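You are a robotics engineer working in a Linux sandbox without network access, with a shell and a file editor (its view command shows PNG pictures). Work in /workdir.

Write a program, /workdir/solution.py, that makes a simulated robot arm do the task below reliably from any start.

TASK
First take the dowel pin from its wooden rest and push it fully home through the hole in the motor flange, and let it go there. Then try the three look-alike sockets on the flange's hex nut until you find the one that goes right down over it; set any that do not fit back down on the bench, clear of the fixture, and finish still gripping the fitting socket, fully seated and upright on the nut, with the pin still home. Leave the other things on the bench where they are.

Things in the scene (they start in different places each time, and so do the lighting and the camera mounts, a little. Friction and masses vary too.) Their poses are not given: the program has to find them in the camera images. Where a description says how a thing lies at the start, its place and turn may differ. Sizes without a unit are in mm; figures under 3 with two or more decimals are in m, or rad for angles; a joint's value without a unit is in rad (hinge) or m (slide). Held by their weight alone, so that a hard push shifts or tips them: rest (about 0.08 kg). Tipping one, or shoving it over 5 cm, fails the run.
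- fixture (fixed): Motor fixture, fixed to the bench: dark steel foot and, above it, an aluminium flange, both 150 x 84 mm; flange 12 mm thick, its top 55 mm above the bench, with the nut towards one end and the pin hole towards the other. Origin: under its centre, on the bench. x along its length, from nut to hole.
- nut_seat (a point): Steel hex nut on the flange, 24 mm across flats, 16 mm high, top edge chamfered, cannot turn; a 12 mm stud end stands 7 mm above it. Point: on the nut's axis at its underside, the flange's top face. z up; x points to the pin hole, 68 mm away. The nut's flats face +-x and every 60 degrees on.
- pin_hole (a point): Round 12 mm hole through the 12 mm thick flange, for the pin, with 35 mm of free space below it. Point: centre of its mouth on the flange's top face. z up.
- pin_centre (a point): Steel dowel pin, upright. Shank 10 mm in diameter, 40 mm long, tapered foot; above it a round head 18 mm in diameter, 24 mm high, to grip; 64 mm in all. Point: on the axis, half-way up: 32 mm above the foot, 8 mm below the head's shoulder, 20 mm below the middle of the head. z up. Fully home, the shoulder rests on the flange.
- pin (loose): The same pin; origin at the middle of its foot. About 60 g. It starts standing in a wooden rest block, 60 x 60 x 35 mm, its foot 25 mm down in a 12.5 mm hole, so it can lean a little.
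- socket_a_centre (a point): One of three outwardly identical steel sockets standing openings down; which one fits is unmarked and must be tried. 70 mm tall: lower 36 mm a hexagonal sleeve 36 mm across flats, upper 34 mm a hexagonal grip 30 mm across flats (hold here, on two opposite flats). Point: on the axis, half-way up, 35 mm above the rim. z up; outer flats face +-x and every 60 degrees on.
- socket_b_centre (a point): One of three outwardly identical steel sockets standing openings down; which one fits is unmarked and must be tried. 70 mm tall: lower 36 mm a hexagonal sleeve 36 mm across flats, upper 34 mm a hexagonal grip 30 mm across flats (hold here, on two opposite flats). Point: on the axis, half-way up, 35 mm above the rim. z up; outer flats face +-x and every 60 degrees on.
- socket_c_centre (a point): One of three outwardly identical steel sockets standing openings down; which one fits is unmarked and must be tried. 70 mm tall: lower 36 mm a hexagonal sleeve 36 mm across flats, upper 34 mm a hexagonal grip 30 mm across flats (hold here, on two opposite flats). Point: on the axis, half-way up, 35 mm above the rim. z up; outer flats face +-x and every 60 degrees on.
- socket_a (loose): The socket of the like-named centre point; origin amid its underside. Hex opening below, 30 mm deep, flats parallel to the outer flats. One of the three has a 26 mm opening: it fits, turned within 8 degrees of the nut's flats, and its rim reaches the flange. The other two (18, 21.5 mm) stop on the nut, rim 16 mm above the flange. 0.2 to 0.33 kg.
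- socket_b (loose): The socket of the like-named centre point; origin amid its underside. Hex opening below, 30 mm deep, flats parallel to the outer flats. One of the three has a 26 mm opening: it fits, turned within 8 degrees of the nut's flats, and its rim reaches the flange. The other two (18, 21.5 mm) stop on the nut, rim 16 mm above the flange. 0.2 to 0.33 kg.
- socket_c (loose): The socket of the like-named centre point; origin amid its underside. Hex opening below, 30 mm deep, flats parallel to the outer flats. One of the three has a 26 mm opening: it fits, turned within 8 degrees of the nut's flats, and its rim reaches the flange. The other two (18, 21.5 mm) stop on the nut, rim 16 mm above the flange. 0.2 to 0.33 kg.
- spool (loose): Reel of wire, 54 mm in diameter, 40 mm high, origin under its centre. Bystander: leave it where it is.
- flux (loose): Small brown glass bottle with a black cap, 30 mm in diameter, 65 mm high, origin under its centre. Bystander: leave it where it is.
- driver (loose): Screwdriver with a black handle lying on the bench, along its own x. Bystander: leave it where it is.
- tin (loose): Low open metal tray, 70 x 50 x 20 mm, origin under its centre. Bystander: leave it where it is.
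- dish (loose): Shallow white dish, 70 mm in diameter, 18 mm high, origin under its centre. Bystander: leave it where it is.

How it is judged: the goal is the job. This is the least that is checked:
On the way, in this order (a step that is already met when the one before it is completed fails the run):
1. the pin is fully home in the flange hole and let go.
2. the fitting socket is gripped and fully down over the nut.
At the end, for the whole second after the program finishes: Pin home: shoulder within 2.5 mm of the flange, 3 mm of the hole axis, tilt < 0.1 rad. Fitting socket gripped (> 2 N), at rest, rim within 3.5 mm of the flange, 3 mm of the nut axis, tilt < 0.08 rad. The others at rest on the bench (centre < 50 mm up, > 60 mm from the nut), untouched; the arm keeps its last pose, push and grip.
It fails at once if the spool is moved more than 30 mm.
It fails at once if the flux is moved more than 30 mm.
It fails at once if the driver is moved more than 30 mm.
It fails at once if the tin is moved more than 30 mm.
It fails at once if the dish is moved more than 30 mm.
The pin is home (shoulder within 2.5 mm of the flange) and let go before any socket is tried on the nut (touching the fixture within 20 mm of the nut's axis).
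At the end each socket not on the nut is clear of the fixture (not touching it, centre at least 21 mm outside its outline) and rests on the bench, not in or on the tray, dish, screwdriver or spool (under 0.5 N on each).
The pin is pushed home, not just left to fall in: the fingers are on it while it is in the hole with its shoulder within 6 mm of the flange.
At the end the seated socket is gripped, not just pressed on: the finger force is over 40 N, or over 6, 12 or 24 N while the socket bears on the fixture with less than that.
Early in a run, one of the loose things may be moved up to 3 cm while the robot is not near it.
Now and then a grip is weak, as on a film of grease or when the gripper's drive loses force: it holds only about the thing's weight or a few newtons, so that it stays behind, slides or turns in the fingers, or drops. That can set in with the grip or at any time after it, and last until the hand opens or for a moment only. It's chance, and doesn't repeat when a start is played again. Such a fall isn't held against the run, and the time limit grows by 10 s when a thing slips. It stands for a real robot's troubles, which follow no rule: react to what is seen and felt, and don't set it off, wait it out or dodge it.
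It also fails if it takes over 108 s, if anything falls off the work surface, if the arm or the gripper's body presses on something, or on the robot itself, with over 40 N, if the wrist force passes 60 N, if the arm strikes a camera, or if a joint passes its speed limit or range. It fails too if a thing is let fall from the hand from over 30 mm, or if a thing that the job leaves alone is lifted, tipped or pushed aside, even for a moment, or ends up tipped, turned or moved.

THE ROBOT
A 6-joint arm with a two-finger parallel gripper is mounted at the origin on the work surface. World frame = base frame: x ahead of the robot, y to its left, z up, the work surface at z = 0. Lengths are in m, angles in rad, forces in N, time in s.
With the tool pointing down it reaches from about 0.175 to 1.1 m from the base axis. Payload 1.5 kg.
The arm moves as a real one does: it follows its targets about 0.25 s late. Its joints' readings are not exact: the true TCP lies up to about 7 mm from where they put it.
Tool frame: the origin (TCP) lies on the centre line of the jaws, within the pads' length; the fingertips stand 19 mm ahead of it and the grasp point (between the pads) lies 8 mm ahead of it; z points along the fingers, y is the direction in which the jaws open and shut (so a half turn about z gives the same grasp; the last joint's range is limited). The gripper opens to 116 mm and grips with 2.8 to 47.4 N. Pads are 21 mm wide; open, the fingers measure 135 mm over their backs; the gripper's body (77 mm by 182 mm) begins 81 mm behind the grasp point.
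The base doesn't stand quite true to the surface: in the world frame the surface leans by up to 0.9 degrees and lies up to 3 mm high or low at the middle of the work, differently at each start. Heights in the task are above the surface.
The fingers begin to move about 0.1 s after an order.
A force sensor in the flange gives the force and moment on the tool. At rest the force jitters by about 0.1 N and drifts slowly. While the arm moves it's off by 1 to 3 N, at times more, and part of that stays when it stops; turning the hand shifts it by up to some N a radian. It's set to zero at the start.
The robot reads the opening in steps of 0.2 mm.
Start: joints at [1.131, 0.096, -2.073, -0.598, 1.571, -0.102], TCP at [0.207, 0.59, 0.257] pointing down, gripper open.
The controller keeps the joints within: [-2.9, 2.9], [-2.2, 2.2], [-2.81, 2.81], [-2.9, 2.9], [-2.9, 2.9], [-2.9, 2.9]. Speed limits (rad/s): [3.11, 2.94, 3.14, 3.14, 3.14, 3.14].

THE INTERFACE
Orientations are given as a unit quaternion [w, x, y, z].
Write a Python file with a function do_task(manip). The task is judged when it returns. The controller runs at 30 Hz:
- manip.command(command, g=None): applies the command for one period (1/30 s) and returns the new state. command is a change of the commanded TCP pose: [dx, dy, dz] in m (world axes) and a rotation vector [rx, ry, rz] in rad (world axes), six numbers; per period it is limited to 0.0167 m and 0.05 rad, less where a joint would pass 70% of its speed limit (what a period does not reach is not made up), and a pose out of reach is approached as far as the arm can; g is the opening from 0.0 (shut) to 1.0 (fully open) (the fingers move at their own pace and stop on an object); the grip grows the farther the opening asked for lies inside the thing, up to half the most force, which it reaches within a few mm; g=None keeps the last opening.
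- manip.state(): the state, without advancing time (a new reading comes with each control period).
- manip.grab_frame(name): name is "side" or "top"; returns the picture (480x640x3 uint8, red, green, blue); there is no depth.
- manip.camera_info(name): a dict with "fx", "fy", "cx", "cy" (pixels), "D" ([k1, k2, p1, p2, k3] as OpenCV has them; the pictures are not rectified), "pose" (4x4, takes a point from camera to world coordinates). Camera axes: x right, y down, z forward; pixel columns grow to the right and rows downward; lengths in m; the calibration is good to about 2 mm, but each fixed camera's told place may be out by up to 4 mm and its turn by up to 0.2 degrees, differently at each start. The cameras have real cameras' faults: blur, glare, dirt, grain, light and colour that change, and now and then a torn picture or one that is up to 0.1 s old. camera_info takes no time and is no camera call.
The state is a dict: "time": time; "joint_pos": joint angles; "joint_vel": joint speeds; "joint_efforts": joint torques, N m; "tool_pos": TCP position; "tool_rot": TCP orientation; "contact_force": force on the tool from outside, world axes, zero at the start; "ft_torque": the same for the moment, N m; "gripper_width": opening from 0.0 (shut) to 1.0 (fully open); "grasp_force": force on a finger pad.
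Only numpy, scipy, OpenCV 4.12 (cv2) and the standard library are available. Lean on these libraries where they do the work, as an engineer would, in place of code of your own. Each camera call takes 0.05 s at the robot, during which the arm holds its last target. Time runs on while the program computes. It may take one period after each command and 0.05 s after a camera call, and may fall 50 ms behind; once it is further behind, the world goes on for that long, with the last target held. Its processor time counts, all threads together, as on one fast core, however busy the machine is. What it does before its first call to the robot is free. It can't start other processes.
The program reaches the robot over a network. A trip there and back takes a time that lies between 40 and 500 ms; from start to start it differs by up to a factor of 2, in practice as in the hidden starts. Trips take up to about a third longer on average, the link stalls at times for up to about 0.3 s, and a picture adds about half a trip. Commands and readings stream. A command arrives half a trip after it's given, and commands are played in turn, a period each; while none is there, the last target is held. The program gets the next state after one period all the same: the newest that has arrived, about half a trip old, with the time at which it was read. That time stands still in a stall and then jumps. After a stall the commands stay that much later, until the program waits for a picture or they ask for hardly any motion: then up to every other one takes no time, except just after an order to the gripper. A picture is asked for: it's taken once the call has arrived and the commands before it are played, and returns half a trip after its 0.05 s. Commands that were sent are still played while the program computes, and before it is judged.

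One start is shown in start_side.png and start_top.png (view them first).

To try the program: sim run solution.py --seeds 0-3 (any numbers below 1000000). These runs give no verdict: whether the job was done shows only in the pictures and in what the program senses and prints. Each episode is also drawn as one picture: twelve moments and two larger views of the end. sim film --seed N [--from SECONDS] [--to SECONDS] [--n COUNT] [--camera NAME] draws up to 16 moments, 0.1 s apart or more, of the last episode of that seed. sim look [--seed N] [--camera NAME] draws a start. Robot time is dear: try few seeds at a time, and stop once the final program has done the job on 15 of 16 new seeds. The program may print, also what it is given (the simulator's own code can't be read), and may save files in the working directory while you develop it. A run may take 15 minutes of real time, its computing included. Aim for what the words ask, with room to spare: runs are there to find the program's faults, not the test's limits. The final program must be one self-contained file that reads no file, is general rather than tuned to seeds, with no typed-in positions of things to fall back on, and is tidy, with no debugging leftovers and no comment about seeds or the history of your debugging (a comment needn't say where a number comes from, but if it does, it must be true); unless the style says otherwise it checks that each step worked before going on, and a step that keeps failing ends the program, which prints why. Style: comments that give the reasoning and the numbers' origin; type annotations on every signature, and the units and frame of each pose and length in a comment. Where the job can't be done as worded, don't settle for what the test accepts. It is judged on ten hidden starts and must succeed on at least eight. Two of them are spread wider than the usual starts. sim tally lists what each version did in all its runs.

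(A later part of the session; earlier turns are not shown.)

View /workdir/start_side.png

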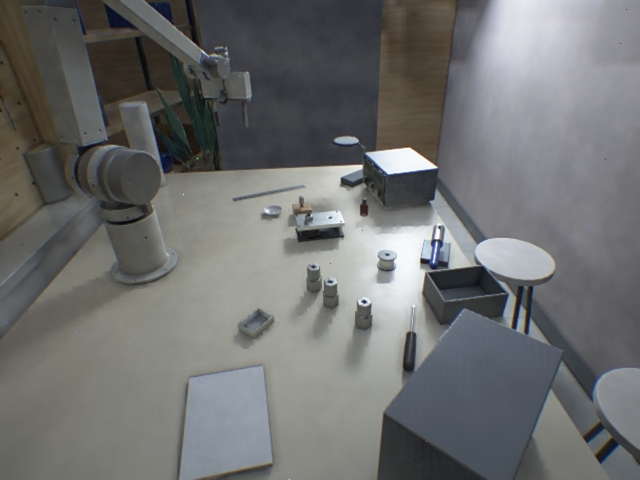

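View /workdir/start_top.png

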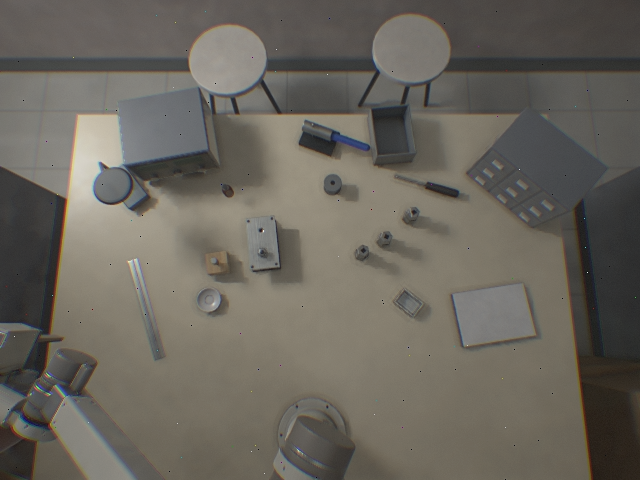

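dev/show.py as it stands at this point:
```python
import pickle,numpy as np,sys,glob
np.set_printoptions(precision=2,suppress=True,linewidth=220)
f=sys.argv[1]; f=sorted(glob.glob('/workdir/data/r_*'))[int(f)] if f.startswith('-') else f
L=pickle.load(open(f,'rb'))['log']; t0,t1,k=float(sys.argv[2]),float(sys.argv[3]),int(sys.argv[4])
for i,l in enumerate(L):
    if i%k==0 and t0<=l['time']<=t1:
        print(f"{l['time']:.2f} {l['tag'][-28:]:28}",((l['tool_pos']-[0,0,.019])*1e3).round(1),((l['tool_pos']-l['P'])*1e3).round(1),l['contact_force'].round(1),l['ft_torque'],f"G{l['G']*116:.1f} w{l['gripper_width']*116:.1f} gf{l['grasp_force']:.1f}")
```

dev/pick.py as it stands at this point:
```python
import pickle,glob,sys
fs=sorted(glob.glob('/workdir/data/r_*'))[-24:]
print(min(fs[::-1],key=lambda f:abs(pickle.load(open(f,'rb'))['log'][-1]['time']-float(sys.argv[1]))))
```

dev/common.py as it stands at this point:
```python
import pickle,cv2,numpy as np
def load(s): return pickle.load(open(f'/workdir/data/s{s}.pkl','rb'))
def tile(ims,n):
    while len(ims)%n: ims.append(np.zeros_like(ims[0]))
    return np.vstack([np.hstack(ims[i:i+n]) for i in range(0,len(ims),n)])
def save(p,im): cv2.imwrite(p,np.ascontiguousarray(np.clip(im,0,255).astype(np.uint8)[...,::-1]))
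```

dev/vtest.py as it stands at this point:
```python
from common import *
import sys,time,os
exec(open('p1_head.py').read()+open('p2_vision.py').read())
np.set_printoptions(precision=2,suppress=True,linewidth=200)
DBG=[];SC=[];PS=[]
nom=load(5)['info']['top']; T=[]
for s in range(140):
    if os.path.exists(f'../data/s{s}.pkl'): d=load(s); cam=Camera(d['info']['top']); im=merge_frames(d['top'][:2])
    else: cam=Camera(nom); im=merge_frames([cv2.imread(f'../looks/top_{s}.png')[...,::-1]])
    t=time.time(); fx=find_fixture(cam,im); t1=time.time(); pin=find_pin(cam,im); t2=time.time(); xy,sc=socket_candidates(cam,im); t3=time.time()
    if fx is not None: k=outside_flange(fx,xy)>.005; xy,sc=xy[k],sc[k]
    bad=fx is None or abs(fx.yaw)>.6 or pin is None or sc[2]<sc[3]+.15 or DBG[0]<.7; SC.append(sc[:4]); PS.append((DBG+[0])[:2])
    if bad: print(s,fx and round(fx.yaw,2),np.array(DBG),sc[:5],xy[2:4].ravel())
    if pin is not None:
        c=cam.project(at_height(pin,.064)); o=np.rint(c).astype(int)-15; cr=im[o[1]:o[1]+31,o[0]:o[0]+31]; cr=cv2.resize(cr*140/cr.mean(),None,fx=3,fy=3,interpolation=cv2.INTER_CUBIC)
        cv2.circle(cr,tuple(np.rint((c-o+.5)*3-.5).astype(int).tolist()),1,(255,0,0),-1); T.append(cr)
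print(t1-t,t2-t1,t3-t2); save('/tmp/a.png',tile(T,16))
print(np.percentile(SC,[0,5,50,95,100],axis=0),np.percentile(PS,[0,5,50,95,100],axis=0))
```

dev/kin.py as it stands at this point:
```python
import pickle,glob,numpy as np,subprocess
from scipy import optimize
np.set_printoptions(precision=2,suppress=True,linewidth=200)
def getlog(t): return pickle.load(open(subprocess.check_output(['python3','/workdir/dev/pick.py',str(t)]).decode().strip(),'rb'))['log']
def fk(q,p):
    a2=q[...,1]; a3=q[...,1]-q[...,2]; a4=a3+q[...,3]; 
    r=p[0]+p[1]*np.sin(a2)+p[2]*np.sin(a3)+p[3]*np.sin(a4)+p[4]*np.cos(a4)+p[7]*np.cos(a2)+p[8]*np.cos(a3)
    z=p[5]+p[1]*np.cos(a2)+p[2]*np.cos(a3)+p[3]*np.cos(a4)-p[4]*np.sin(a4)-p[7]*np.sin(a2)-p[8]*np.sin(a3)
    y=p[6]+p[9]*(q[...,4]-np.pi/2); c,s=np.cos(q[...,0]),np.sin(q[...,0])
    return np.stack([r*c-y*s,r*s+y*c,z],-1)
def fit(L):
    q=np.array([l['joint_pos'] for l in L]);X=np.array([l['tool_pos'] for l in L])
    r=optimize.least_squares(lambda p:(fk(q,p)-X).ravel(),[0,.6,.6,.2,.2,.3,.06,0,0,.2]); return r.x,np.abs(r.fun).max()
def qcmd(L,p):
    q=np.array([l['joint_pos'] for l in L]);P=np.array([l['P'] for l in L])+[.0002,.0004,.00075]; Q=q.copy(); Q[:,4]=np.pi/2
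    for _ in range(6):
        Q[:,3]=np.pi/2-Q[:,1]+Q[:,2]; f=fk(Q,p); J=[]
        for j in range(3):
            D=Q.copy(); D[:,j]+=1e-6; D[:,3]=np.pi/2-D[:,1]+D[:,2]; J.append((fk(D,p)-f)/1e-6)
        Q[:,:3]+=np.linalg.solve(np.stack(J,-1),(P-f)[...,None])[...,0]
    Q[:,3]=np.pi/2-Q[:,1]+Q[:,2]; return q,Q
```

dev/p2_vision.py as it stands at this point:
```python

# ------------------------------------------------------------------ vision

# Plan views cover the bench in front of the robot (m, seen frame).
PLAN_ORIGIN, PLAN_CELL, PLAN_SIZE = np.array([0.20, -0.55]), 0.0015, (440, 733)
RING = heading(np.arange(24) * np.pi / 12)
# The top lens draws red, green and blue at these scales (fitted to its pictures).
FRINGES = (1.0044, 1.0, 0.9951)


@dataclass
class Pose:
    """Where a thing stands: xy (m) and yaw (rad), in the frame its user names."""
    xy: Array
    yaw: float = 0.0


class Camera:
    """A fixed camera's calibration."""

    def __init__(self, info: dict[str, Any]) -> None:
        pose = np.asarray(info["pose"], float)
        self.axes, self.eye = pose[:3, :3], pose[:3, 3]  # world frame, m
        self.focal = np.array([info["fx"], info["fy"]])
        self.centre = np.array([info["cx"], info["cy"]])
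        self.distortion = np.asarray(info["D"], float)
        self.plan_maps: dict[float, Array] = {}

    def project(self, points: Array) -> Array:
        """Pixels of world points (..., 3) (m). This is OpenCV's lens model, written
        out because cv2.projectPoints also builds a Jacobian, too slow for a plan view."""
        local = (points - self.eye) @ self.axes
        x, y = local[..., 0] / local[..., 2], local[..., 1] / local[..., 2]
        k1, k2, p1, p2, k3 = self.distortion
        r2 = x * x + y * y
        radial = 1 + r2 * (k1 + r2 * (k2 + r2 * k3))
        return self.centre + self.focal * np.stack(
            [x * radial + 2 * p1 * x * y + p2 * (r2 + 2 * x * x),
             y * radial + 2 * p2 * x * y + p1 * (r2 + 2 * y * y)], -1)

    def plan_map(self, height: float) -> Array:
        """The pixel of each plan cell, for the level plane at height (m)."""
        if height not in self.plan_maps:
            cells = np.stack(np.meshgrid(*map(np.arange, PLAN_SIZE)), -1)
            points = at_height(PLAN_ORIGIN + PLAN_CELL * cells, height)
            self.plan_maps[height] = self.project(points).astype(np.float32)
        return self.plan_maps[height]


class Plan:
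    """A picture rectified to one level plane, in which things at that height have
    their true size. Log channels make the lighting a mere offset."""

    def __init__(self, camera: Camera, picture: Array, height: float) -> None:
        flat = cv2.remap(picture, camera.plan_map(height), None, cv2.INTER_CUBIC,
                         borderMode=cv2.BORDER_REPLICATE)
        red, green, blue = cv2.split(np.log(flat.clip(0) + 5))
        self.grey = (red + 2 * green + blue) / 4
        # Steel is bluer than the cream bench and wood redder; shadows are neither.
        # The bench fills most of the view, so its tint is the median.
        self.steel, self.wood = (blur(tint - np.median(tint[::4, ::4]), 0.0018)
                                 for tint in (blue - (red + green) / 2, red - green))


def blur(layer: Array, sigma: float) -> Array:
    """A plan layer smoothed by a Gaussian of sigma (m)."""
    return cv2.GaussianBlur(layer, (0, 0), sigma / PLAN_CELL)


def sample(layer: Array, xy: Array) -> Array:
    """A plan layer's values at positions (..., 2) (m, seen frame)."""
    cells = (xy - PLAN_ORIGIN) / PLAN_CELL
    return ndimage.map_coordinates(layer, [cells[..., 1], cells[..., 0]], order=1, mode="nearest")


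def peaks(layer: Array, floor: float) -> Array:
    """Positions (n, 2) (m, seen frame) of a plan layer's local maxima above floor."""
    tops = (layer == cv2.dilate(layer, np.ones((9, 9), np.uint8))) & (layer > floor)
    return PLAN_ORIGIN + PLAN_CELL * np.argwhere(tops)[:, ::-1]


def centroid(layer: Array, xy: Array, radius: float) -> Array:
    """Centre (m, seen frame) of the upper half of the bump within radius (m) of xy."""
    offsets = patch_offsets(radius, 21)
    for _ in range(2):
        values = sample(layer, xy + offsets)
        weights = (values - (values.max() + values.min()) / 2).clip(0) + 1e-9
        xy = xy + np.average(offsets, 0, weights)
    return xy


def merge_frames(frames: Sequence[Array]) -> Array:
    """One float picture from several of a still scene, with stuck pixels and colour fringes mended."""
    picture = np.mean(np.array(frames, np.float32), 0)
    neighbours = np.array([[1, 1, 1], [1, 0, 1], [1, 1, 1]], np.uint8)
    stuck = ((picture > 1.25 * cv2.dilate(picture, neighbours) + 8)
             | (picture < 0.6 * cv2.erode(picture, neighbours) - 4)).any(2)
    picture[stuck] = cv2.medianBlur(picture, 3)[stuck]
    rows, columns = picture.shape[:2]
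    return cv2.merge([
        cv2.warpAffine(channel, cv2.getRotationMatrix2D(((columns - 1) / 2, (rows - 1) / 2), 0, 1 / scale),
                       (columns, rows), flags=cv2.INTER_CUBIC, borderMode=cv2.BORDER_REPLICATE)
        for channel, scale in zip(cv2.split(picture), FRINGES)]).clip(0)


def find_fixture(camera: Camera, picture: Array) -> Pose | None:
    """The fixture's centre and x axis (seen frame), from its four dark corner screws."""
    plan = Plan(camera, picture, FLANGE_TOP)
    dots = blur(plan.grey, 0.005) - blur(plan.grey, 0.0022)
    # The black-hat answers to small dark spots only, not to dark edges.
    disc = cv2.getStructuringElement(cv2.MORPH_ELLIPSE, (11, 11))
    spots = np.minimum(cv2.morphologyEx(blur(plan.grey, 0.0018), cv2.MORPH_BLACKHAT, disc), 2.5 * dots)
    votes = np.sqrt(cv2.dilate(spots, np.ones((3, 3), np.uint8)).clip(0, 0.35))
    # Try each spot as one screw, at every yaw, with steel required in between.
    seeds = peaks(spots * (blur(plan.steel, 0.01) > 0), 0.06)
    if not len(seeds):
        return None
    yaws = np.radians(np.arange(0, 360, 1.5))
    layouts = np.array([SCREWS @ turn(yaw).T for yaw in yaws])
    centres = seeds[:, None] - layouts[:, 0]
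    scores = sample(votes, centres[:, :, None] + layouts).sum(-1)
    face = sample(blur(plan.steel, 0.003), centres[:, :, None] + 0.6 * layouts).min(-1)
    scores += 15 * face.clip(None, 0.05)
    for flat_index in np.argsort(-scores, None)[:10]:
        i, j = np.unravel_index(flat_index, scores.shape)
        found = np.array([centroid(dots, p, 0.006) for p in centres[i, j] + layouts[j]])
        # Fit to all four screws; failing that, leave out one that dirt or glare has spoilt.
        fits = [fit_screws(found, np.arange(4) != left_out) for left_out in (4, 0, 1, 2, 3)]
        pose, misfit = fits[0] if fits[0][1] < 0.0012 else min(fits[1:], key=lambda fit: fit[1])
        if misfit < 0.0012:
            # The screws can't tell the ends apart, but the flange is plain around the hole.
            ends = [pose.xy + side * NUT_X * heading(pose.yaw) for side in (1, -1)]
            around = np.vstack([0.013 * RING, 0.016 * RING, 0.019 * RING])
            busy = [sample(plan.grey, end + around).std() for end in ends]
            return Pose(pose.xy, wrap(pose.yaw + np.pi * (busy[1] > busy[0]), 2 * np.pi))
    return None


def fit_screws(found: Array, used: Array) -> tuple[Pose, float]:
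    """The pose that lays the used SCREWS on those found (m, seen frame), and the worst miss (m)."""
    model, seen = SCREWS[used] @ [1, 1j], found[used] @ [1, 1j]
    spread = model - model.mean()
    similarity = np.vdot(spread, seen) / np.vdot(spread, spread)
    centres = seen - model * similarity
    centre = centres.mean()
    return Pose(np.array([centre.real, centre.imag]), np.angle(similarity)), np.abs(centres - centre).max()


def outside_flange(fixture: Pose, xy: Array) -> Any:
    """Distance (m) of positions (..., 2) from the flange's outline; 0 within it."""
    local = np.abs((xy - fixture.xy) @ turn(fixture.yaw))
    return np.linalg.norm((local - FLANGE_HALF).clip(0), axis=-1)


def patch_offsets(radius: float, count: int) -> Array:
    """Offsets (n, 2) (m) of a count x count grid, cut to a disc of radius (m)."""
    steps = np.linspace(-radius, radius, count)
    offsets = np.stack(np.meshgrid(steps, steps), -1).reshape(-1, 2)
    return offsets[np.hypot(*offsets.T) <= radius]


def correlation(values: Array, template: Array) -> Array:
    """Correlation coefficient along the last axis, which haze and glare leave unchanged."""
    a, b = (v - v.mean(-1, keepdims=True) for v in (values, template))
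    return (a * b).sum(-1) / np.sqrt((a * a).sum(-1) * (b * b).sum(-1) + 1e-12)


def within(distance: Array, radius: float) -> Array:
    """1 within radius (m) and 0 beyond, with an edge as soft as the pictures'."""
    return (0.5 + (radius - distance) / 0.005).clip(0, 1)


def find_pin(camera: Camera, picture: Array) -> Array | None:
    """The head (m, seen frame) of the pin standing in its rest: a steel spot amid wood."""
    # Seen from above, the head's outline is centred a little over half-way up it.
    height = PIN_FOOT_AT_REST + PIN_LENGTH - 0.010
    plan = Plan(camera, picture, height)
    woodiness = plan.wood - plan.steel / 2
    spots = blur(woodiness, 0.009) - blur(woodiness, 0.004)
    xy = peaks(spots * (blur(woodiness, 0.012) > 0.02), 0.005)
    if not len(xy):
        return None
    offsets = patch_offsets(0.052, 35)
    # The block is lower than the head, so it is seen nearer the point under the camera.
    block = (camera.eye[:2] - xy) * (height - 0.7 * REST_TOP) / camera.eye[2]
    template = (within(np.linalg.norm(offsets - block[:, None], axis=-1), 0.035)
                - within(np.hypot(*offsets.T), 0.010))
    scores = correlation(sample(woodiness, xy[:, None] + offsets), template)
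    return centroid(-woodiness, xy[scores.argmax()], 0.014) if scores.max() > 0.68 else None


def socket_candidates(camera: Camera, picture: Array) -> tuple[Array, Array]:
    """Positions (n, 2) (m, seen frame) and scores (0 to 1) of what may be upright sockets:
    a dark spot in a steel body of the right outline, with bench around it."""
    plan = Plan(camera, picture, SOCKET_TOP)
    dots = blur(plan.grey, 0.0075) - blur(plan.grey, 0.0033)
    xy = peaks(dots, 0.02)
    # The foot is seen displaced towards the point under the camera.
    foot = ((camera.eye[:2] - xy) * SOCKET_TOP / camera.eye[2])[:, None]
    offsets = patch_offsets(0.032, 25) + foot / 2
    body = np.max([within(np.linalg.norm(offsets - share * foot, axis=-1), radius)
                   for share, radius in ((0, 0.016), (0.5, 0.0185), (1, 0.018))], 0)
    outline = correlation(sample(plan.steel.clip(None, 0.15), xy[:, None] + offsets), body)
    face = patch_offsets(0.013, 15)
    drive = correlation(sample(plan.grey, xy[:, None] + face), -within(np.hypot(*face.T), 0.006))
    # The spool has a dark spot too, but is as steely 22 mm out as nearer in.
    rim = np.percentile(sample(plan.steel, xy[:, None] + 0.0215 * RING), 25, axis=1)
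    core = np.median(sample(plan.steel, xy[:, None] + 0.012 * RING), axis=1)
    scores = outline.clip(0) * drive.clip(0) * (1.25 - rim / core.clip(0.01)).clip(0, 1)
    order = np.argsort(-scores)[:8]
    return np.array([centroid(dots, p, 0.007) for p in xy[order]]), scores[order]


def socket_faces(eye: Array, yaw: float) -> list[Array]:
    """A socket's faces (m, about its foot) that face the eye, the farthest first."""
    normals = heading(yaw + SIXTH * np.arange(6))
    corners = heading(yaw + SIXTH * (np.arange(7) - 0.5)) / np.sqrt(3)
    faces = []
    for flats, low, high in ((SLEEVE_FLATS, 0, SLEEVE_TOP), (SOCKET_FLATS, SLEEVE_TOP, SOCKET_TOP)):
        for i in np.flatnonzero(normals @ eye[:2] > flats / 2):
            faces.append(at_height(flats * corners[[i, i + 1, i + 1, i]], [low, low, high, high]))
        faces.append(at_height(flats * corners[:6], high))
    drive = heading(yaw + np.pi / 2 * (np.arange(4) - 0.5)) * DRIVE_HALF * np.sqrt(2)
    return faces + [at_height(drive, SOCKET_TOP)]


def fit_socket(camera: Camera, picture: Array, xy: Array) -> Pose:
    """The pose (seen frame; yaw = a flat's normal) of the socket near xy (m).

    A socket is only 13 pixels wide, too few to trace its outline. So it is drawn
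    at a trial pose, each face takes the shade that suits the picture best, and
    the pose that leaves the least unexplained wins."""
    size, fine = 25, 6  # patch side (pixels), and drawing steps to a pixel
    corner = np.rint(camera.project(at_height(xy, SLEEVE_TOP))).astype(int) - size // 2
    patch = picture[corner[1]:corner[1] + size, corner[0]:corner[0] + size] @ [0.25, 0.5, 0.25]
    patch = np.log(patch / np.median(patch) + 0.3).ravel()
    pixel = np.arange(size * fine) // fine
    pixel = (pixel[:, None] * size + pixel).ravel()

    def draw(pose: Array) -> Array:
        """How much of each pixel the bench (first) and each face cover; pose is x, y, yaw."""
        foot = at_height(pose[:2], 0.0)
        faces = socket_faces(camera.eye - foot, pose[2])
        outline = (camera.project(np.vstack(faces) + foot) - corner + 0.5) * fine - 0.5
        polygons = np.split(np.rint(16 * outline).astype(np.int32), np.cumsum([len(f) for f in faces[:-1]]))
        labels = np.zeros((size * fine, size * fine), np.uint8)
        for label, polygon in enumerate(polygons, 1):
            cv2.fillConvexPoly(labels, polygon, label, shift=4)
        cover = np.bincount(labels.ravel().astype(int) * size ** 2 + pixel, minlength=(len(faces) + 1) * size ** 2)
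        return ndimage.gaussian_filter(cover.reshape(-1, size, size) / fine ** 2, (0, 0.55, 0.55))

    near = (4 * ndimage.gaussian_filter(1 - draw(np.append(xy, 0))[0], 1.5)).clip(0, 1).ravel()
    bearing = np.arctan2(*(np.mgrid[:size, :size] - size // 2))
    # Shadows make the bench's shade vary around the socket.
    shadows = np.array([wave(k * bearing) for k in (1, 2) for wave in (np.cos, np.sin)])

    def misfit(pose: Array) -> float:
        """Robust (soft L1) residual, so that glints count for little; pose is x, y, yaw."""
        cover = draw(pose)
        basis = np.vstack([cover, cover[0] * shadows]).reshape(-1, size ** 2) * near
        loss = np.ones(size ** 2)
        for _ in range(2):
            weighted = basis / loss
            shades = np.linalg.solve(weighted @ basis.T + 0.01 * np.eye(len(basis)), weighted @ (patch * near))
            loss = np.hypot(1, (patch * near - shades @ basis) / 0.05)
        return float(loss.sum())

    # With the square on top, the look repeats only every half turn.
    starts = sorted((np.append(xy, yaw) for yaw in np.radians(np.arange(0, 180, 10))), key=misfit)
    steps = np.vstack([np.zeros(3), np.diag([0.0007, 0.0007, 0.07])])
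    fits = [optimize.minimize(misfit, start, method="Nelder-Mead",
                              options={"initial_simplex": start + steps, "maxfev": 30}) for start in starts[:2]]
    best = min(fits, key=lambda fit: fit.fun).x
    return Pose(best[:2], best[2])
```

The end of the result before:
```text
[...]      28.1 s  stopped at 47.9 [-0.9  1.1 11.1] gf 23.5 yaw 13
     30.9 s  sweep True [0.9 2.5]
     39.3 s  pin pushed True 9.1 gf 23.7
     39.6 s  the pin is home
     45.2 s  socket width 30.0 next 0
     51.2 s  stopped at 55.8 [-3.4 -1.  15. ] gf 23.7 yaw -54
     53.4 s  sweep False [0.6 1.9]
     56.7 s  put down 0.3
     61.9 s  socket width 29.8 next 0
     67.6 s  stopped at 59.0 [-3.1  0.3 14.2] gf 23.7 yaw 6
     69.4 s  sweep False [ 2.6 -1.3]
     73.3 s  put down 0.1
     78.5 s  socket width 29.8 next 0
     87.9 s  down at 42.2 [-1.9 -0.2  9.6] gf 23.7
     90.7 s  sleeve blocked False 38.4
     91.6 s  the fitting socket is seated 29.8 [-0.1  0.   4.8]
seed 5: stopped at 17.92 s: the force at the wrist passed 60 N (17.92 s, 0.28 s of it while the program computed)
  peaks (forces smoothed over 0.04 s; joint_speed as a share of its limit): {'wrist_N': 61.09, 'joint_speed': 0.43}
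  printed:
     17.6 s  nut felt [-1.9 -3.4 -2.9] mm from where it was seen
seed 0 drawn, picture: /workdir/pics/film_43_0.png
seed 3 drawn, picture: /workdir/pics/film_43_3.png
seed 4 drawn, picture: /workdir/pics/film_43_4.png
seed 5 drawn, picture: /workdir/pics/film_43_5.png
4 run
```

```bash
cd /workdir; python3 dev/show.py $(python3 dev/pick.py 17.8) 17.0 18 1 | cut -c1-6,26-; echo;  python3 dev/show.py $(python3 dev/pick.py 44.1) 27.8 44.2 6 | cut -c1-6,26-
```

```text
17.01 el_nut    [577.7  90.   57.2] [0.5 0.4 1.2] [-0.7 -0.   0.4] [-0.    0.04 -0.  ] G30.8 w33.6 gf0.0
17.06 el_nut    [577.7  90.   57.2] [0.5 0.4 1.2] [-0.7 -0.1  0.3] [-0.02  0.05 -0.01] G30.6 w33.2 gf0.0
17.09 el_nut    [577.7  90.   57.2] [0.5 0.4 1.2] [-0.6 -0.   0.3] [-0.01  0.05  0.  ] G30.3 w33.1 gf0.0
17.12 el_nut    [577.7  90.   57.2] [0.5 0.4 1.2] [-0.5 -0.3  0.4] [-0.01  0.05 -0.  ] G30.1 w32.9 gf0.0
17.15 el_nut    [577.7  90.   57.2] [0.5 0.4 1.2] [-0.4 -0.3  0.2] [-0.01  0.05  0.  ] G29.9 w32.9 gf0.0
17.18 el_nut    [577.7  90.   57.2] [0.5 0.4 1.2] [-0.7 -0.1  0.2] [-0.02  0.05 -0.  ] G29.9 w32.7 gf0.0
17.21 el_nut    [577.7  90.   57.2] [0.5 0.4 1.2] [-0.7 -0.1  0.1] [-0.01  0.06 -0.  ] G29.7 w32.5 gf0.0
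17.25 el_nut    [577.7  90.   57.2] [0.5 0.4 1.2] [-0.7 -0.3  0.5] [-0.    0.06 -0.01] G29.5 w32.1 gf0.0
17.29 el_nut    [577.7  90.   57.2] [0.5 0.4 1.2] [-0.6 -0.2 -0.1] [-0.01  0.05 -0.01] G29.2 w31.7 gf0.0
17.31 el_nut    [577.7  90.   57.2] [0.5 0.4 1.2] [-0.4 -0.3  0. ] [-0.01  0.06 -0.01] G28.8 w31.5 gf0.0
17.35 el_nut    [577.7  90.   57.2] [0.5 0.4 1.2] [-0.8 -0.2 -0. ] [-0.01  0.04  0.  ] G28.5 w31.3 gf0.0
17.38 el_nut    [577.7  90.   57.2] [0.5 0.4 1.2] [-0.7 -0.1  0.2] [-0.01  0.05 -0.01] G28.3 w31.2 gf0.0
17.43 el_nut    [577.7  90.   57.2] [0.5 0.4 1.2] [-0.7 -0.2  0.1] [-0.    0.05 -0.  ] G28.2 w30.8 gf0.0
17.45 el_nut    [577.7  90.   57.2] [0.5 0.4 1.2] [-0.7 -0.2  0.1] [-0.    0.06  0.  ] G27.8 w30.6 gf0.0
17.49 el_nut    [577.7  90.   57.2] [0.5 0.4 1.2] [-0.7 -0.2  0.2] [-0.01  0.05 -0.  ] G27.6 w30.4 gf0.0
17.52 el_nut    [577.7  90.   57.2] [0.5 0.4 1.2] [-1.  -0.3  0.4] [0.   0.12 0.01] G27.4 w30.2 gf0.2
17.56 el_nut    [577.7  90.   57.2] [0.4 0.4 1.2] [-2.5  0.   1.3] [ 0.02  0.47 -0.  ] G27.2 w30.0 gf0.9

27.93 feel_down [514.5 -74.9 100.1] [0.2 0.4 2.6] [ 7.4 -9.2  0.1] [-0.31 -0.26 -0.1 ] G13.0 w17.9 gf23.1
28.12 feel_down [515.2 -75.1  99.8] [0.9 0.2 2.7] [ 7.7 -7.9  5.5] [-0.11 -0.23 -0.11] G13.0 w17.9 gf23.2
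28.32 feel_down [515.8 -75.2  99.7] [1.5 0.1 2.7] [ 7.5 -7.7  9.5] [ 0.04 -0.22 -0.1 ] G13.0 w17.9 gf23.2
28.42 .sweep    [516.  -75.3  99.7] [1.8 0.7 2.7] [ 7.1 -7.2 10.5] [ 0.06 -0.22 -0.11] G13.0 w17.9 gf23.3
28.72 .sweep    [516.2 -75.3  99.6] [2.2 1.6 2.7] [ 7.6 -7.1 11.5] [ 0.11 -0.22 -0.1 ] G13.0 w17.9 gf23.3
28.93 .sweep    [516.3 -75.3  99.6] [2.4 2.6 2.7] [ 7.5 -7.2 11.6] [ 0.12 -0.21 -0.11] G13.0 w17.9 gf23.3
29.12 .sweep    [516.3 -75.7  99.6] [2.5 3.2 2.7] [ 7.9 -6.  12. ] [ 0.41 -0.27 -0.1 ] G13.0 w17.7 gf23.2
29.32 .sweep    [516.3 -76.6  99.7] [2.6 3.3 2.8] [ 8.  -5.5 13.3] [ 0.61 -0.31 -0.11] G13.0 w17.7 gf23.1
29.52 .sweep    [516.2 -77.5  99.8] [2.7 3.3 2.9] [ 7.7 -4.8 13.5] [ 0.67 -0.33 -0.11] G13.0 w17.7 gf23.1
29.72 .sweep    [516.1 -78.5  99.9] [ 1.9 -2.8  2.9] [ 7.8 -4.8 14. ] [ 0.74 -0.33 -0.1 ] G13.0 w17.7 gf23.1
29.93 .sweep    [516.1 -79.5  99.9] [ 1.7 -4.8  3. ] [ 8.  -4.5 14.6] [ 0.72 -0.33 -0.09] G13.0 w17.7 gf23.1
30.12 .sweep    [516.  -79.7  99.9] [ 1.5 -6.   3. ] [ 7.9 -5.  14.7] [ 0.63 -0.32 -0.09] G13.0 w17.7 gf23.1
30.15 .sweep    [516.  -79.7  99.9] [ 1.3 -7.   3. ] [ 7.7 -5.2 14.8] [ 0.62 -0.33 -0.1 ] G13.0 w17.7 gf23.1
30.52 .sweep    [516.1 -78.8  99.9] [ 1.3 -7.   3. ] [ 7.6 -9.1 12.4] [-0.4  -0.21 -0.12] G13.0 w17.9 gf23.5
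30.72 .sweep    [516.1 -78.3  99.9] [ 1.2 -7.5  2.9] [  7.1 -10.3  11.4] [-0.78 -0.17 -0.11] G13.0 w17.9 gf23.6
30.92 .sweep    [516.3 -77.3  99.8] [ 1.1 -7.5  2.9] [  7.4 -10.5  10.3] [-0.68 -0.19 -0.11] G13.0 w17.9 gf23.6
31.12 .sweep    [516.4 -76.2  99.8] [ 1.1 -7.4  2.9] [  7.3 -10.6   8.6] [-0.7  -0.17 -0.12] G13.0 w17.9 gf23.5
31.32 .sweep    [516.5 -75.2  99.8] [ 1.1 -7.4  2.8] [  7.7 -10.2   6.5] [-0.61 -0.19 -0.1 ] G13.0 w17.9 gf23.4
31.52 .sweep    [516.6 -74.2  99.7] [ 1.1 -7.4  2.8] [  7.4 -10.2   5.7] [-0.56 -0.18 -0.11] G13.0 w17.9 gf23.4
31.71 .sweep    [516.7 -73.1  99.4] [ 1.  -7.3  2.5] [  7.3 -10.    5.9] [-0.56 -0.2  -0.11] G13.0 w17.9 gf23.4
31.93 feel_down [516.  -70.7  98.3] [ 1.  -0.2  1.6] [ 7.8 -9.3 -0.8] [-0.32 -0.28 -0.11] G13.0 w17.9 gf23.1
32.12 feel_down [515.8 -67.7  97.8] [0.8 2.8 2.4] [  7.4 -12.6   1.2] [-1.23 -0.19 -0.12] G13.0 w17.9 gf23.5
32.33 feel_down [515.8 -66.7  97.7] [0.9 3.8 2.8] [  7.  -15.4   2.3] [-1.94 -0.1  -0.1 ] G13.0 w18.0 gf23.9
32.51 feel_down [515.8 -66.7  97.7] [0.9 3.8 2.9] [  7.2 -15.3   3.6] [-1.93 -0.1  -0.12] G13.0 w18.0 gf24.0
32.72 .move     [515.3 -66.9  96.3] [ 0.3  3.7 -2.3] [  7.3 -16.3   2.3] [-2.17 -0.14 -0.12] G13.0 w18.0 gf24.1
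32.92 .move     [515.1 -67.2  95.8] [-2.   6.7 -9.5] [  7.  -15.5   1.9] [-1.93 -0.16 -0.12] G13.0 w18.0 gf23.9
33.12 .move     [513.2 -67.3  96.6] [-5.3  9.1 -5.5] [  8.2 -13.6  -1.2] [-1.64 -0.41 -0.1 ] G13.0 w18.0 gf23.6
33.33 .move     [513.3 -69.8  99. ] [-4.9  6.1 -1.7] [ 8.6 -8.9 -0.7] [-0.31 -0.37 -0.1 ] G13.0 w17.9 gf23.1
33.52 t         [516.4 -73.7 101.5] [-1.8  2.2  0.5] [ 7.4 -8.7 -0.7] [-0.31 -0.28 -0.1 ] G13.0 w17.9 gf23.1
33.72 t         [517.3 -74.8 102.3] [-0.9  1.   1.3] [ 7.8 -8.8 -1. ] [-0.31 -0.26 -0.1 ] G13.0 w17.9 gf23.1
33.92 feel_down [518.2 -75.2 102.3] [-0.   0.6  1.5] [ 7.6 -8.8 -0.3] [-0.31 -0.27 -0.1 ] G13.0 w17.9 gf23.1
34.12 feel_down [518.2 -75.2 101.8] [-0.   0.6  2.3] [ 7.6 -9.  -0.5] [-0.31 -0.26 -0.1 ] G13.0 w17.9 gf23.1
34.33 feel_down [518.5 -75.3 101.1] [0.2 0.5 2.6] [ 7.6 -9.  -0.8] [-0.31 -0.27 -0.11] G13.0 w17.9 gf23.1
34.52 feel_down [518.7 -75.4 100.2] [0.4 0.5 2.6] [ 7.8 -9.1  0.5] [-0.3  -0.26 -0.1 ] G13.0 w17.9 gf23.1
34.73 feel_down [519.4 -75.5 100. ] [1.1 0.3 2.7] [ 7.4 -8.2  5.6] [-0.14 -0.19 -0.1 ] G13.0 w17.9 gf23.2
34.92 feel_down [519.9 -75.7  99.9] [1.7 0.2 2.7] [ 7.2 -7.8  9. ] [-0.04 -0.16 -0.11] G13.0 w17.9 gf23.2
35.12 .sweep    [520.3 -75.8  99.9] [2.1 0.7 2.8] [ 7.3 -7.9  8.3] [-0.   -0.14 -0.12] G13.0 w17.9 gf23.2
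35.32 .sweep    [520.5 -75.8  99.8] [2.5 1.6 2.7] [ 7.1 -7.7  9.2] [-0.01 -0.12 -0.11] G13.0 w17.9 gf23.2
35.52 .sweep    [520.5 -76.4  99.9] [2.6 2.  2.8] [ 7.2 -7.2 10.1] [ 0.2  -0.17 -0.1 ] G13.0 w17.7 gf23.2
35.72 .sweep    [520.4 -77.3  99.9] [2.7 2.1 2.8] [ 7.2 -6.5 10.1] [ 0.33 -0.2  -0.1 ] G13.0 w17.7 gf23.1
35.92 .sweep    [520.4 -78.3 100. ] [ 2.1 -2.8  2.9] [ 7.1 -6.6  9.4] [ 0.27 -0.21 -0.1 ] G13.0 w17.7 gf23.1
36.12 .sweep    [520.3 -79.1 100. ] [ 1.8 -4.6  2.9] [ 7.6 -7.   9.9] [ 0.22 -0.24 -0.11] G13.0 w17.7 gf23.1
36.33 .sweep    [520.3 -79.1 100. ] [ 1.7 -5.6  2.9] [ 7.5 -6.9  9.8] [ 0.22 -0.24 -0.11] G13.0 w17.7 gf23.1
36.52 .sweep    [520.3 -78.6 100. ] [ 1.6 -6.   2.9] [ 7.4 -8.9  8.7] [-0.3  -0.19 -0.11] G13.0 w17.9 gf23.3
36.72 .sweep    [520.4 -78.  100. ] [ 1.5 -6.4  2.9] [  6.9 -10.6   7.7] [-0.77 -0.12 -0.11] G13.0 w17.9 gf23.5
36.92 .sweep    [520.5 -77.1 100. ] [ 1.4 -6.6  2.9] [  7.3 -10.7   7.4] [-0.8  -0.14 -0.12] G13.0 w17.9 gf23.5
37.12 .sweep    [520.6 -76.1 100. ] [ 1.5 -6.5  2.9] [  7.  -10.9   6.9] [-0.78 -0.13 -0.12] G13.0 w17.9 gf23.5
37.33 .sweep    [520.8 -75.1 100. ] [ 1.4 -6.5  2.9] [  7.3 -11.2   6.5] [-0.75 -0.13 -0.11] G13.0 w17.9 gf23.5
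37.52 .sweep    [520.9 -74.1 100. ] [ 1.4 -6.5  2.9] [  7.3 -11.4   6.2] [-0.78 -0.15 -0.12] G13.0 w17.9 gf23.5
37.72 .sweep    [521.  -73.1 100. ] [ 1.4 -6.5  2.9] [  7.2 -11.3   6.1] [-0.79 -0.15 -0.12] G13.0 w17.9 gf23.5
37.92 .sweep    [521.2 -72.1 100. ] [ 1.4 -6.5  2.9] [  7.  -11.3   6.5] [-0.8  -0.15 -0.11] G13.0 w17.9 gf23.5
38.12 .move     [521.3 -71.1 100. ] [ 2.3 -0.2  1.9] [  7.1 -11.7   6.9] [-0.84 -0.16 -0.11] G13.0 w17.9 gf23.5
38.33 .move     [521.4 -70.7 100. ] [ 4.1  0.9 -7.1] [  7.6 -10.8   7.3] [-0.7  -0.2  -0.12] G13.0 w17.9 gf23.4
38.52 .move     [520.  -70.6 100.5] [ 8.7  3.8 -6.6] [ 7.9 -9.3 -0.8] [-0.31 -0.26 -0.09] G13.0 w17.9 gf23.1
38.72 .move     [519.5 -73.1 108.1] [9.6 1.8 4.5] [ 8.1 -8.9 -0.4] [-0.31 -0.29 -0.11] G13.0 w17.9 gf23.1
38.92 .move     [513.1 -74.4 107.7] [2.8 0.3 4.4] [ 8.1 -9.  -0.3] [-0.32 -0.27 -0.11] G13.0 w17.9 gf23.1
39.12 t         [510.3 -74.2 105.7] [-0.1  0.5  2.3] [ 7.5 -8.5 -0.7] [-0.31 -0.28 -0.1 ] G13.0 w17.9 gf23.1
39.32 t         [510.9 -74.4 105.8] [0.6 0.4 2.4] [ 7.6 -9.  -0.5] [-0.32 -0.27 -0.11] G13.0 w17.9 gf23.1
39.52 feel_down [510.5 -74.3 104.5] [0.2 0.4 1.5] [ 7.5 -8.8 -0.5] [-0.3  -0.28 -0.11] G13.0 w17.9 gf23.1
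39.72 feel_down [510.5 -74.4 104.2] [0.2 0.4 2.6] [ 7.7 -8.9 -0.3] [-0.3  -0.28 -0.09] G13.0 w17.9 gf23.1
39.92 feel_down [510.5 -74.4 103.4] [0.2 0.4 2.6] [ 8.1 -8.7 -0.3] [-0.29 -0.28 -0.1 ] G13.0 w17.9 gf23.1
40.12 feel_down [510.5 -74.3 102.3] [0.1 0.4 2.6] [ 7.6 -8.9 -0.6] [-0.32 -0.27 -0.11] G13.0 w17.9 gf23.1
40.33 feel_down [510.5 -74.4 101.3] [0.2 0.4 2.5] [ 7.8 -9.1 -0.5] [-0.31 -0.27 -0.11] G13.0 w17.9 gf23.1
40.52 feel_down [510.5 -74.4 100.3] [0.2 0.4 2.6] [ 7.8 -8.8  0.4] [-0.3  -0.27 -0.1 ] G13.0 w17.9 gf23.1
40.73 feel_down [511.3 -74.5 100.1] [0.9 0.2 2.7] [ 7.6 -8.3  5.7] [-0.22 -0.24 -0.1 ] G13.0 w17.9 gf23.2
40.92 feel_down [511.9 -74.6  99.9] [1.5 0.1 2.7] [ 7.5 -7.8  9.4] [-0.12 -0.22 -0.11] G13.0 w17.9 gf23.3
41.12 .sweep    [512.2 -74.7  99.9] [1.9 0.4 2.7] [ 7.2 -7.6 10.9] [-0.09 -0.21 -0.11] G13.0 w17.9 gf23.3
41.33 .sweep    [512.3 -74.7  99.8] [2.2 1.4 2.7] [ 7.6 -7.7 11.6] [-0.07 -0.22 -0.11] G13.0 w17.9 gf23.3
41.52 .sweep    [512.4 -74.9  99.8] [2.4 2.2 2.7] [ 7.5 -6.9 11.6] [ 0.13 -0.25 -0.1 ] G13.0 w17.9 gf23.3
41.72 .sweep    [512.4 -75.5  99.9] [2.5 2.6 2.7] [ 7.9 -5.3 12.1] [ 0.5  -0.29 -0.09] G13.0 w17.7 gf23.1
41.92 .sweep    [512.3 -76.3  99.9] [2.6 2.7 2.8] [ 7.9 -5.6 12.6] [ 0.55 -0.32 -0.12] G13.0 w17.7 gf23.1
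42.12 .sweep    [512.2 -77.3 100. ] [ 1.9 -2.1  2.8] [ 8.  -4.9 13.2] [ 0.69 -0.31 -0.1 ] G13.0 w17.7 gf23.1
42.32 .sweep    [512.1 -77.9 100. ] [ 1.7 -3.7  2.8] [ 7.9 -6.2 11.3] [ 0.37 -0.28 -0.11] G13.0 w17.7 gf23.2
42.52 .sweep    [512.1 -78.  100. ] [ 1.5 -4.7  2.8] [ 7.7 -6.3 11.6] [ 0.37 -0.29 -0.09] G13.0 w17.7 gf23.2
42.72 .sweep    [512.1 -77.5  99.9] [ 1.4 -5.3  2.8] [ 7.7 -8.1 10.6] [-0.1  -0.24 -0.11] G13.0 w17.7 gf23.3
42.92 .sweep    [512.2 -76.9  99.9] [ 1.3 -5.6  2.8] [  7.4 -10.5   9.4] [-0.69 -0.17 -0.11] G13.0 w17.9 gf23.5
43.12 .sweep    [512.3 -75.9  99.9] [ 1.3 -5.6  2.8] [  7.5 -10.    8.1] [-0.66 -0.2  -0.1 ] G13.0 w17.9 gf23.5
43.32 .sweep    [512.4 -74.9  99.9] [ 1.3 -5.6  2.7] [  7.5 -10.1   6.8] [-0.62 -0.23 -0.11] G13.0 w17.9 gf23.4
43.52 .sweep    [512.5 -73.8  99.8] [ 1.3 -5.5  2.7] [  7.5 -10.1   5.4] [-0.58 -0.25 -0.11] G13.0 w17.9 gf23.4
43.73 .sweep    [512.7 -72.6  99.6] [ 1.3 -5.3  2.5] [  7.7 -10.5   8.5] [-0.73 -0.29 -0.1 ] G13.0 w17.9 gf23.6
43.88 .sweep    [512.8 -71.8  99.6] [ 1.2 -5.4  2.4] [  8.  -10.9   7.2] [-0.71 -0.31 -0.1 ] G13.0 w17.9 gf23.5
```

```bash
cd /workdir/dev; cat > chk.py <<'E'
from common import *
import glob
exec(open('p1_head.py').read()+open('p2_vision.py').read())
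np.set_printoptions(precision=1,suppress=True,linewidth=200)
def rest_fit(cam,im,pin):
    pl=Plan(cam,im,.035); w=(pl.wood-pl.steel/2); top=np.median(sample(w,pin+.02*RING)); off=patch_offsets(.06,49); 
    vals=sample(w,pin+off).clip(0,top)/top; foot=(cam.eye[:2]-pin)*.035/cam.eye[2]; keep=np.linalg.norm(off+foot*.7,axis=1)>.02
    def c(p):
        m=np.max([within(np.abs((off-p[:2]/1e3-s*foot)@turn(p[2]/30)).max(1),.03) for s in(0,.5,1)],0); return (m-vals)[keep]
    r=min((optimize.least_squares(c,[0,0,y*30]) for y in(0,.4,.8,1.2)),key=lambda r:r.cost); return r.x[:2]
D=[]
for s in range(28):
    d=load(s); cam=Camera(d['info']['top']); im=merge_frames(d['top']); p=find_pin(cam,im); e=rest_fit(cam,im,p); D.append([*p*1e3,*e])
D=np.array(D); print(D[np.argsort(D[:,1])].T, D[:,2:].mean(0),D[:,2:].std(0))
for f in sorted(glob.glob('../data/r_*'))[-12:]:
    L=pickle.load(open(f,'rb'))['log']; w=np.array([l['gripper_width']*116 for l in L]); T=np.array([l['ft_torque'] for l in L]); out=[]
    for i in range(12,len(L)-12):
        if ('take_' in L[i]['tag'] or 'grip' in L[i]['tag']) and w[i]<w[i-1]-.8 and w[i-1]>=w[i-2]-.8 and w[i-1]>40:
            b=T[i-4:i].mean(0)
            for j in range(i,i+12):
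                d=T[j]-b
                if np.hypot(*d[:2])>.045 or L[j]['grasp_force']>2: break
            size=18 if L[j]['G']*116<20 else (34.6 if L[j]['G']*116>32 else 30); fdir=np.array([-d[1],d[0]]); fdir/=np.linalg.norm(fdir)
            out.append(f"{size}@{(L[j]['tool_pos'][:2]*100).round(0)}:{fdir*max(w[j]-size,0)/2}")
    print(round(L[-1]['time']),*out)
E
python3 chk.py
```

```text
[[409.7 471.7 659.5 599.4 432.5 554.2 494.5 570.5 581.  605.9 542.1 667.2 482.2 629.7 642.2 498.4 548.3 586.5 435.7 499.1 435.9 439.8 479.4 450.  574.  377.9 525.2 565.9]
 [201.7 206.8 211.6 224.2 233.2 233.9 239.7 252.9 253.2 258.5 260.6 264.7 271.4 280.1 292.5 309.3 323.8 333.3 354.5 357.8 367.2 374.6 381.5 384.7 395.5 399.3 406.  406.7]
 [ -0.4  -1.6  -1.1  -0.7   0.2  -3.4  -1.   -1.9  -0.5  -2.3  -1.7  -3.6  -0.6  -2.1  -3.4  -0.4  -3.1  -0.9   0.3  -1.3  -1.7  -0.6  -1.8  -0.8  -1.7   0.   -1.8  -1.3]
 [ -0.8  -1.5   0.3  -1.8  -2.1  -1.3  -1.   -2.2   0.   -1.5  -2.2  -7.   -1.8  -1.4  -2.7  -1.7  -3.1  -2.1  -1.3  -0.2  -3.1  -2.5  -0.6  -2.8  -3.   -2.3  -3.7  -2.8]] [-1.4 -2. ] [1.  1.4]
25 18@[65. 21.]:[-0. -0.]
53 18@[44. 36.]:[-0. -0.] 30@[ 53. -15.]:[-2.2  1.8] 30@[ 53. -15.]:[-0.4 -0.9] 30@[ 53. -15.]:[-0.1 -0.1] 30@[ 44. -16.]:[-1.3  0.5] 30@[ 44. -16.]:[-2.1  2.7] 30@[ 44. -16.]:[-0.   1.3] 30@[ 44. -16.]:[-0.   0.4]
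49 18@[65. 21.]:[-0.  0.] 18@[65. 21.]:[-3.8 -3.1]
108 18@[44. 37.]:[-0.1 -0. ] 18@[44. 37.]:[ 0.3 -0.5] 34.6@[ 48. -13.]:[-0.1  0.5] 30@[ 48. -13.]:[0.1 0.2] 34.6@[ 40. -21.]:[0.4 0.2] 30@[ 40. -21.]:[-0.2  1.8]
61 18@[65. 21.]:[0. 0.] 18@[65. 21.]:[0.6 0. ] 34.6@[ 38. -19.]:[1.3 1.3] 30@[ 38. -18.]:[ 0. -0.]
68 18@[62. 28.]:[-0.1  0. ] 18@[62. 28.]:[0.  0.1] 34.6@[ 47. -14.]:[0.6 0.9] 30@[ 47. -14.]:[ 0.1 -0.1] 34.6@[ 52. -22.]:[-0.5  0.5] 30@[ 52. -22.]:[-0.  0.]
81 18@[44. 37.]:[ 0.6 -0. ] 18@[44. 37.]:[ 0.1 -0.6] 34.6@[ 48. -13.]:[-0.1  0.4] 30@[ 48. -13.]:[0. 0.] 34.6@[ 40. -21.]:[0.5 0.2] 30@[ 40. -21.]:[-1.6  1.7]
83 18@[44. 36.]:[-1.6 -0.7] 18@[44. 36.]:[-0.  -0.1] 34.6@[ 53. -15.]:[-0.4  0.6] 30@[ 53. -15.]:[-0.5 -0.4] 34.6@[ 44. -16.]:[-0.3 -0.2] 30@[ 44. -16.]:[-0.8  1. ] 34.6@[ 59. -37.]:[-1.6  1. ] 30@[ 59. -37.]:[0.1 0.2]
18
44 18@[65. 21.]:[0. 0.] 18@[65. 21.]:[ 0.5 -4.8]
71 18@[44. 37.]:[ 0.6 -0.1] 18@[44. 37.]:[ 1.3 -3.1] 34.6@[ 48. -13.]:[-0.2  0.4] 30@[ 48. -13.]:[-0. -0.] 34.6@[ 40. -21.]:[0.4 0.1] 30@[ 40. -21.]:[-0.3  1.8]
92 18@[64. 29.]:[0. 0.] 18@[64. 29.]:[-0.1 -0. ] 34.6@[42. -5.]:[-0.6  1.8] 30@[42. -5.]:[-0. -0.] 34.6@[ 53. -24.]:[0.4 0.1] 30@[ 53. -24.]:[-2.2  2.6] 34.6@[ 45. -32.]:[-1.7  2. ] 30@[ 45. -32.]:[0.8 1. ]
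```

```bash
cd /workdir/dev; cat > tl.py <<'E'
import pickle,sys,itertools,subprocess
L=pickle.load(open(subprocess.check_output(['python3','/workdir/dev/pick.py',sys.argv[1]]).decode().strip(),'rb'))['log']; t=0
for k,g in itertools.groupby(L,lambda l:l['tag']):
    g=list(g); print(f"{'.'.join(k.split('.')[-3:])} {g[-1]['time']-t:.1f}",end=' | '); t=g[-1]['time']
E
python3 tl.py 91.6; python3 - <<'E'
s=open('p2_vision.py').read()
s=s.replace("""    # Seen from above, the head's outline is centred a little over half-way up it.
    height = PIN_FOOT_AT_REST + PIN_LENGTH - 0.010
""","""    height = PIN_FOOT_AT_REST + PIN_LENGTH - 0.002  # what shows is mostly the head's top
""")
open('p2_vision.py','w').write(s)
E
python3 chk.py | head -4 | tail -2;  python3 show.py $(python3 pick.py 91.6) 87.7 91.7 4 | cut -c1-6,26-
```

```text
run.feel_fixture.move 2.8 | feel_fixture.settle.wait 0.6 | run.feel_fixture.wait 0.5 | run.feel_fixture.feel_down 5.6 | run.feel_fixture.wait 0.4 | run.feel_fixture.feel_nut 2.9 | run.feel_fixture.move 1.1 | run.feel_fixture.feel_nut 3.5 | take_pin.travel.move 2.1 | take_pin.settle.wait 0.7 | take_pin.grip.wait 0.6 | take_pin.release.wait 0.3 | take_pin.rotate.move 1.5 | grip_firmly.grip.wait 0.6 | home_pin.take_pin.move 0.8 | enter_hole.travel.move 1.5 | enter_hole.settle.wait 0.3 | enter_hole.find_way.feel_down 2.1 | enter_hole.find_way.sweep 2.8 | enter_hole.find_way.feel_down 2.9 | home_pin.push_pin.feel_down 5.5 | push_pin.release.wait 0.3 | take_socket.travel.move 2.2 | take_socket.settle.wait 0.6 | seat_socket.take_socket.wait 0.5 | take_socket.release.wait 0.3 | take_socket.rotate.move 1.5 | grip_firmly.grip.wait 0.6 | try_socket.travel.move 1.7 | try_socket.settle.wait 0.4 | try_socket.find_way.feel_down 3.8 | try_socket.find_way.sweep 2.1 | put_back.travel.move 1.9 | put_back.settle.wait 0.2 | seat_socket.put_back.feel_down 1.2 | put_back.release.wait 0.3 | take_socket.travel.move 1.7 | take_socket.settle.wait 0.3 | seat_socket.take_socket.wait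 0.5 | take_socket.release.wait 0.3 | take_socket.rotate.move 1.5 | grip_firmly.grip.wait 0.6 | try_socket.travel.move 2.1 | try_socket.settle.wait 0.5 | try_socket.find_way.feel_down 3.1 | try_socket.find_way.sweep 1.8 | put_back.travel.move 2.3 | put_back.settle.wait 0.2 | seat_socket.put_back.feel_down 1.3 | put_back.release.wait 0.3 | take_socket.travel.move 1.5 | take_socket.settle.wait 0.4 | seat_socket.take_socket.wait 0.5 | take_socket.release.wait 0.4 | take_socket.rotate.move 1.5 | grip_firmly.grip.wait 0.6 | try_socket.travel.move 2.3 | try_socket.settle.wait 0.5 | try_socket.find_way.feel_down 3.9 | seat_socket.try_socket.feel_down 2.7 | socket_is_down.release.wait 0.4 | try_socket.socket_is_down.wait 0.3 | try_socket.socket_is_down.feel_down 2.1 | socket_is_down.settle.wait 0.0 | grip_firmly.grip.wait 0.4 | run.seat_socket.wait 0.5 |  [  0.3  -0.6   1.4   1.1   0.9  -1.3  -0.1  -0.1   1.1  -0.6   0.1  -0.8   0.8   0.2  -1.2   0.6  -1.3   0.8   1.2  -0.3  -0.9   0.4  -0.9   0.3  -0.1   0.5  -0.4   0.9]
 [  0.4   0.    2.   -0.4  -0.6   0.8   0.7  -0.4   1.5   0.4  -0.2  -4.4   0.4   0.5  -0.8   0.6  -0.7   0.1   0.9   2.1  -0.6   0.2   1.4  -0.2  -0.5   0.4  -0.9   0.4]] [0.1 0.1] [0.8 1.2]
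87.82 feel_down [498.8 154.3  96.4] [1.  0.1 3.1] [3.8 7.2 2.2] [ 0.12  0.07 -0.1 ] G25.0 w29.8 gf23.7
87.96 ase.wait  [499.2 154.4  96.3] [1.5 0.2 0.8] [-0.1  6.7 11.5] [-0.2   1.09 -0.1 ] G33.0 w29.8 gf23.8
88.08 ase.wait  [499.4 154.4  96.3] [1.6 0.3 0.8] [-5.4  6.5 18.9] [-0.34  2.38 -0.1 ] G33.0 w30.0 gf23.9
88.22 ase.wait  [499.4 154.4  96.1] [1.6 0.2 0.6] [ 4.8  7.1 -0.2] [ 0.2  -0.18 -0.11] G33.0 w30.8 gf0.0
88.35 down.wait [498.7 154.3  95.6] [0.9 0.1 0.1] [4.4 7.3 0.4] [ 0.2  -0.12 -0.09] G33.0 w32.9 gf0.0
88.49 down.wait [498.6 154.3  95.6] [0.8 0.1 0.1] [4.6 7.5 0.3] [ 0.22 -0.13 -0.11] G33.0 w33.1 gf0.0
88.62 feel_down [497.9 154.1  95.1] [ 0.2 -0.  -0.3] [4.7 7.6 0.6] [ 0.24 -0.2  -0.11] G33.0 w33.1 gf0.2
88.75 feel_down [497.6 154.1  94.8] [-0.2 -0.1 -0.1] [4.5 7.9 0.4] [ 0.26 -0.21 -0.1 ] G33.0 w33.1 gf0.2
88.88 feel_down [497.4 154.1  94.7] [-0.4 -0.2  0.2] [4.8 7.8 0.5] [ 0.24 -0.22 -0.1 ] G33.0 w33.1 gf0.2
89.02 feel_down [497.4 154.1  95. ] [-0.4 -0.2  0.9] [4.3 7.3 0.2] [ 0.21 -0.14 -0.1 ] G33.0 w33.1 gf0.0
89.16 feel_down [497.5 154.1  95.1] [-0.4 -0.3  1.5] [4.3 7.2 0.1] [ 0.19 -0.12 -0.1 ] G33.0 w33.1 gf0.0
89.28 feel_down [497.5 154.1  95.2] [-0.5 -0.3  2. ] [4.4 7.1 0.3] [ 0.21 -0.14 -0.09] G33.0 w33.1 gf0.0
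89.42 feel_down [497.5 154.1  95.2] [-0.5 -0.4  2. ] [4.2 7.4 0.2] [ 0.21 -0.15 -0.11] G33.0 w33.1 gf0.0
89.55 feel_down [497.5 154.1  95.1] [-0.5 -0.4  2. ] [4.3 7.3 0.2] [ 0.2  -0.14 -0.1 ] G33.0 w33.1 gf0.0
89.69 feel_down [498.2 154.2  95.7] [ 0.1 -0.3  2.2] [4.4 7.5 0. ] [ 0.21 -0.14 -0.08] G33.0 w33.1 gf0.0
89.82 feel_down [498.1 154.2  94.9] [ 0.1 -0.4  1.5] [ 4.2  7.4 -0.1] [ 0.2  -0.14 -0.09] G33.0 w33.1 gf0.0
89.95 feel_down [497.9 154.1  94.1] [-0.1 -0.4  1.2] [4.2 7.4 0.2] [ 0.23 -0.15 -0.11] G33.0 w33.1 gf0.0
90.09 feel_down [497.7 154.6  94. ] [-0.3  0.   1.4] [4.3 7.4 0.2] [ 0.21 -0.12 -0.1 ] G33.0 w33.1 gf0.0
90.22 feel_down [497.6 154.9  93.7] [-0.5  0.3  1.6] [ 4.4  7.4 -0.2] [ 0.21 -0.12 -0.09] G33.0 w33.1 gf0.0
90.36 feel_down [497.8 155.   93.5] [-0.3  0.4  1.9] [ 4.1  7.3 -0.2] [ 0.2  -0.13 -0.09] G33.0 w33.1 gf0.0
90.49 feel_down [497.8 155.   93.1] [-0.3  0.4  1.8] [4.2 7.3 0.1] [ 0.2  -0.14 -0.08] G33.0 w33.1 gf0.0
90.62 feel_down [497.9 155.   92.7] [-0.2  0.5  1.7] [4.4 7.3 0.2] [ 0.21 -0.14 -0.1 ] G33.0 w33.1 gf0.0
90.76 it        [498.  155.   92.3] [-0.1  0.5  1.3] [ 4.2  7.5 -0.3] [ 0.2  -0.13 -0.1 ] G25.0 w33.1 gf0.0
90.88 it        [498. 155.  92.] [-0.1  0.5  1. ] [4.1 7.4 0.1] [ 0.2  -0.13 -0.07] G25.0 w33.1 gf0.0
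91.03 it        [498.1 155.   91.9] [0.  0.5 0.8] [3.5 6.4 2.3] [-0.04  0.1  -0.11] G25.0 w30.0 gf23.7
91.14 t         [498.1 155.   91.9] [0.  0.5 0.9] [3.7 7.3 1.6] [ 0.13  0.02 -0.1 ] G25.0 w30.0 gf23.6
91.28 t         [498.2 155.   91.9] [0.1 0.5 0.8] [3.8 7.  1.8] [ 0.06  0.03 -0.09] G25.0 w29.8 gf23.7
91.42 t         [498.2 155.   91.8] [0.1 0.5 0.8] [3.8 7.2 2.4] [ 0.1  -0.01 -0.1 ] G25.0 w29.8 gf23.7
91.56 t         [498.2 155.   91.8] [0.1 0.5 0.8] [3.9 7.2 2.6] [ 0.11 -0.01 -0.09] G25.0 w29.8 gf23.7
```

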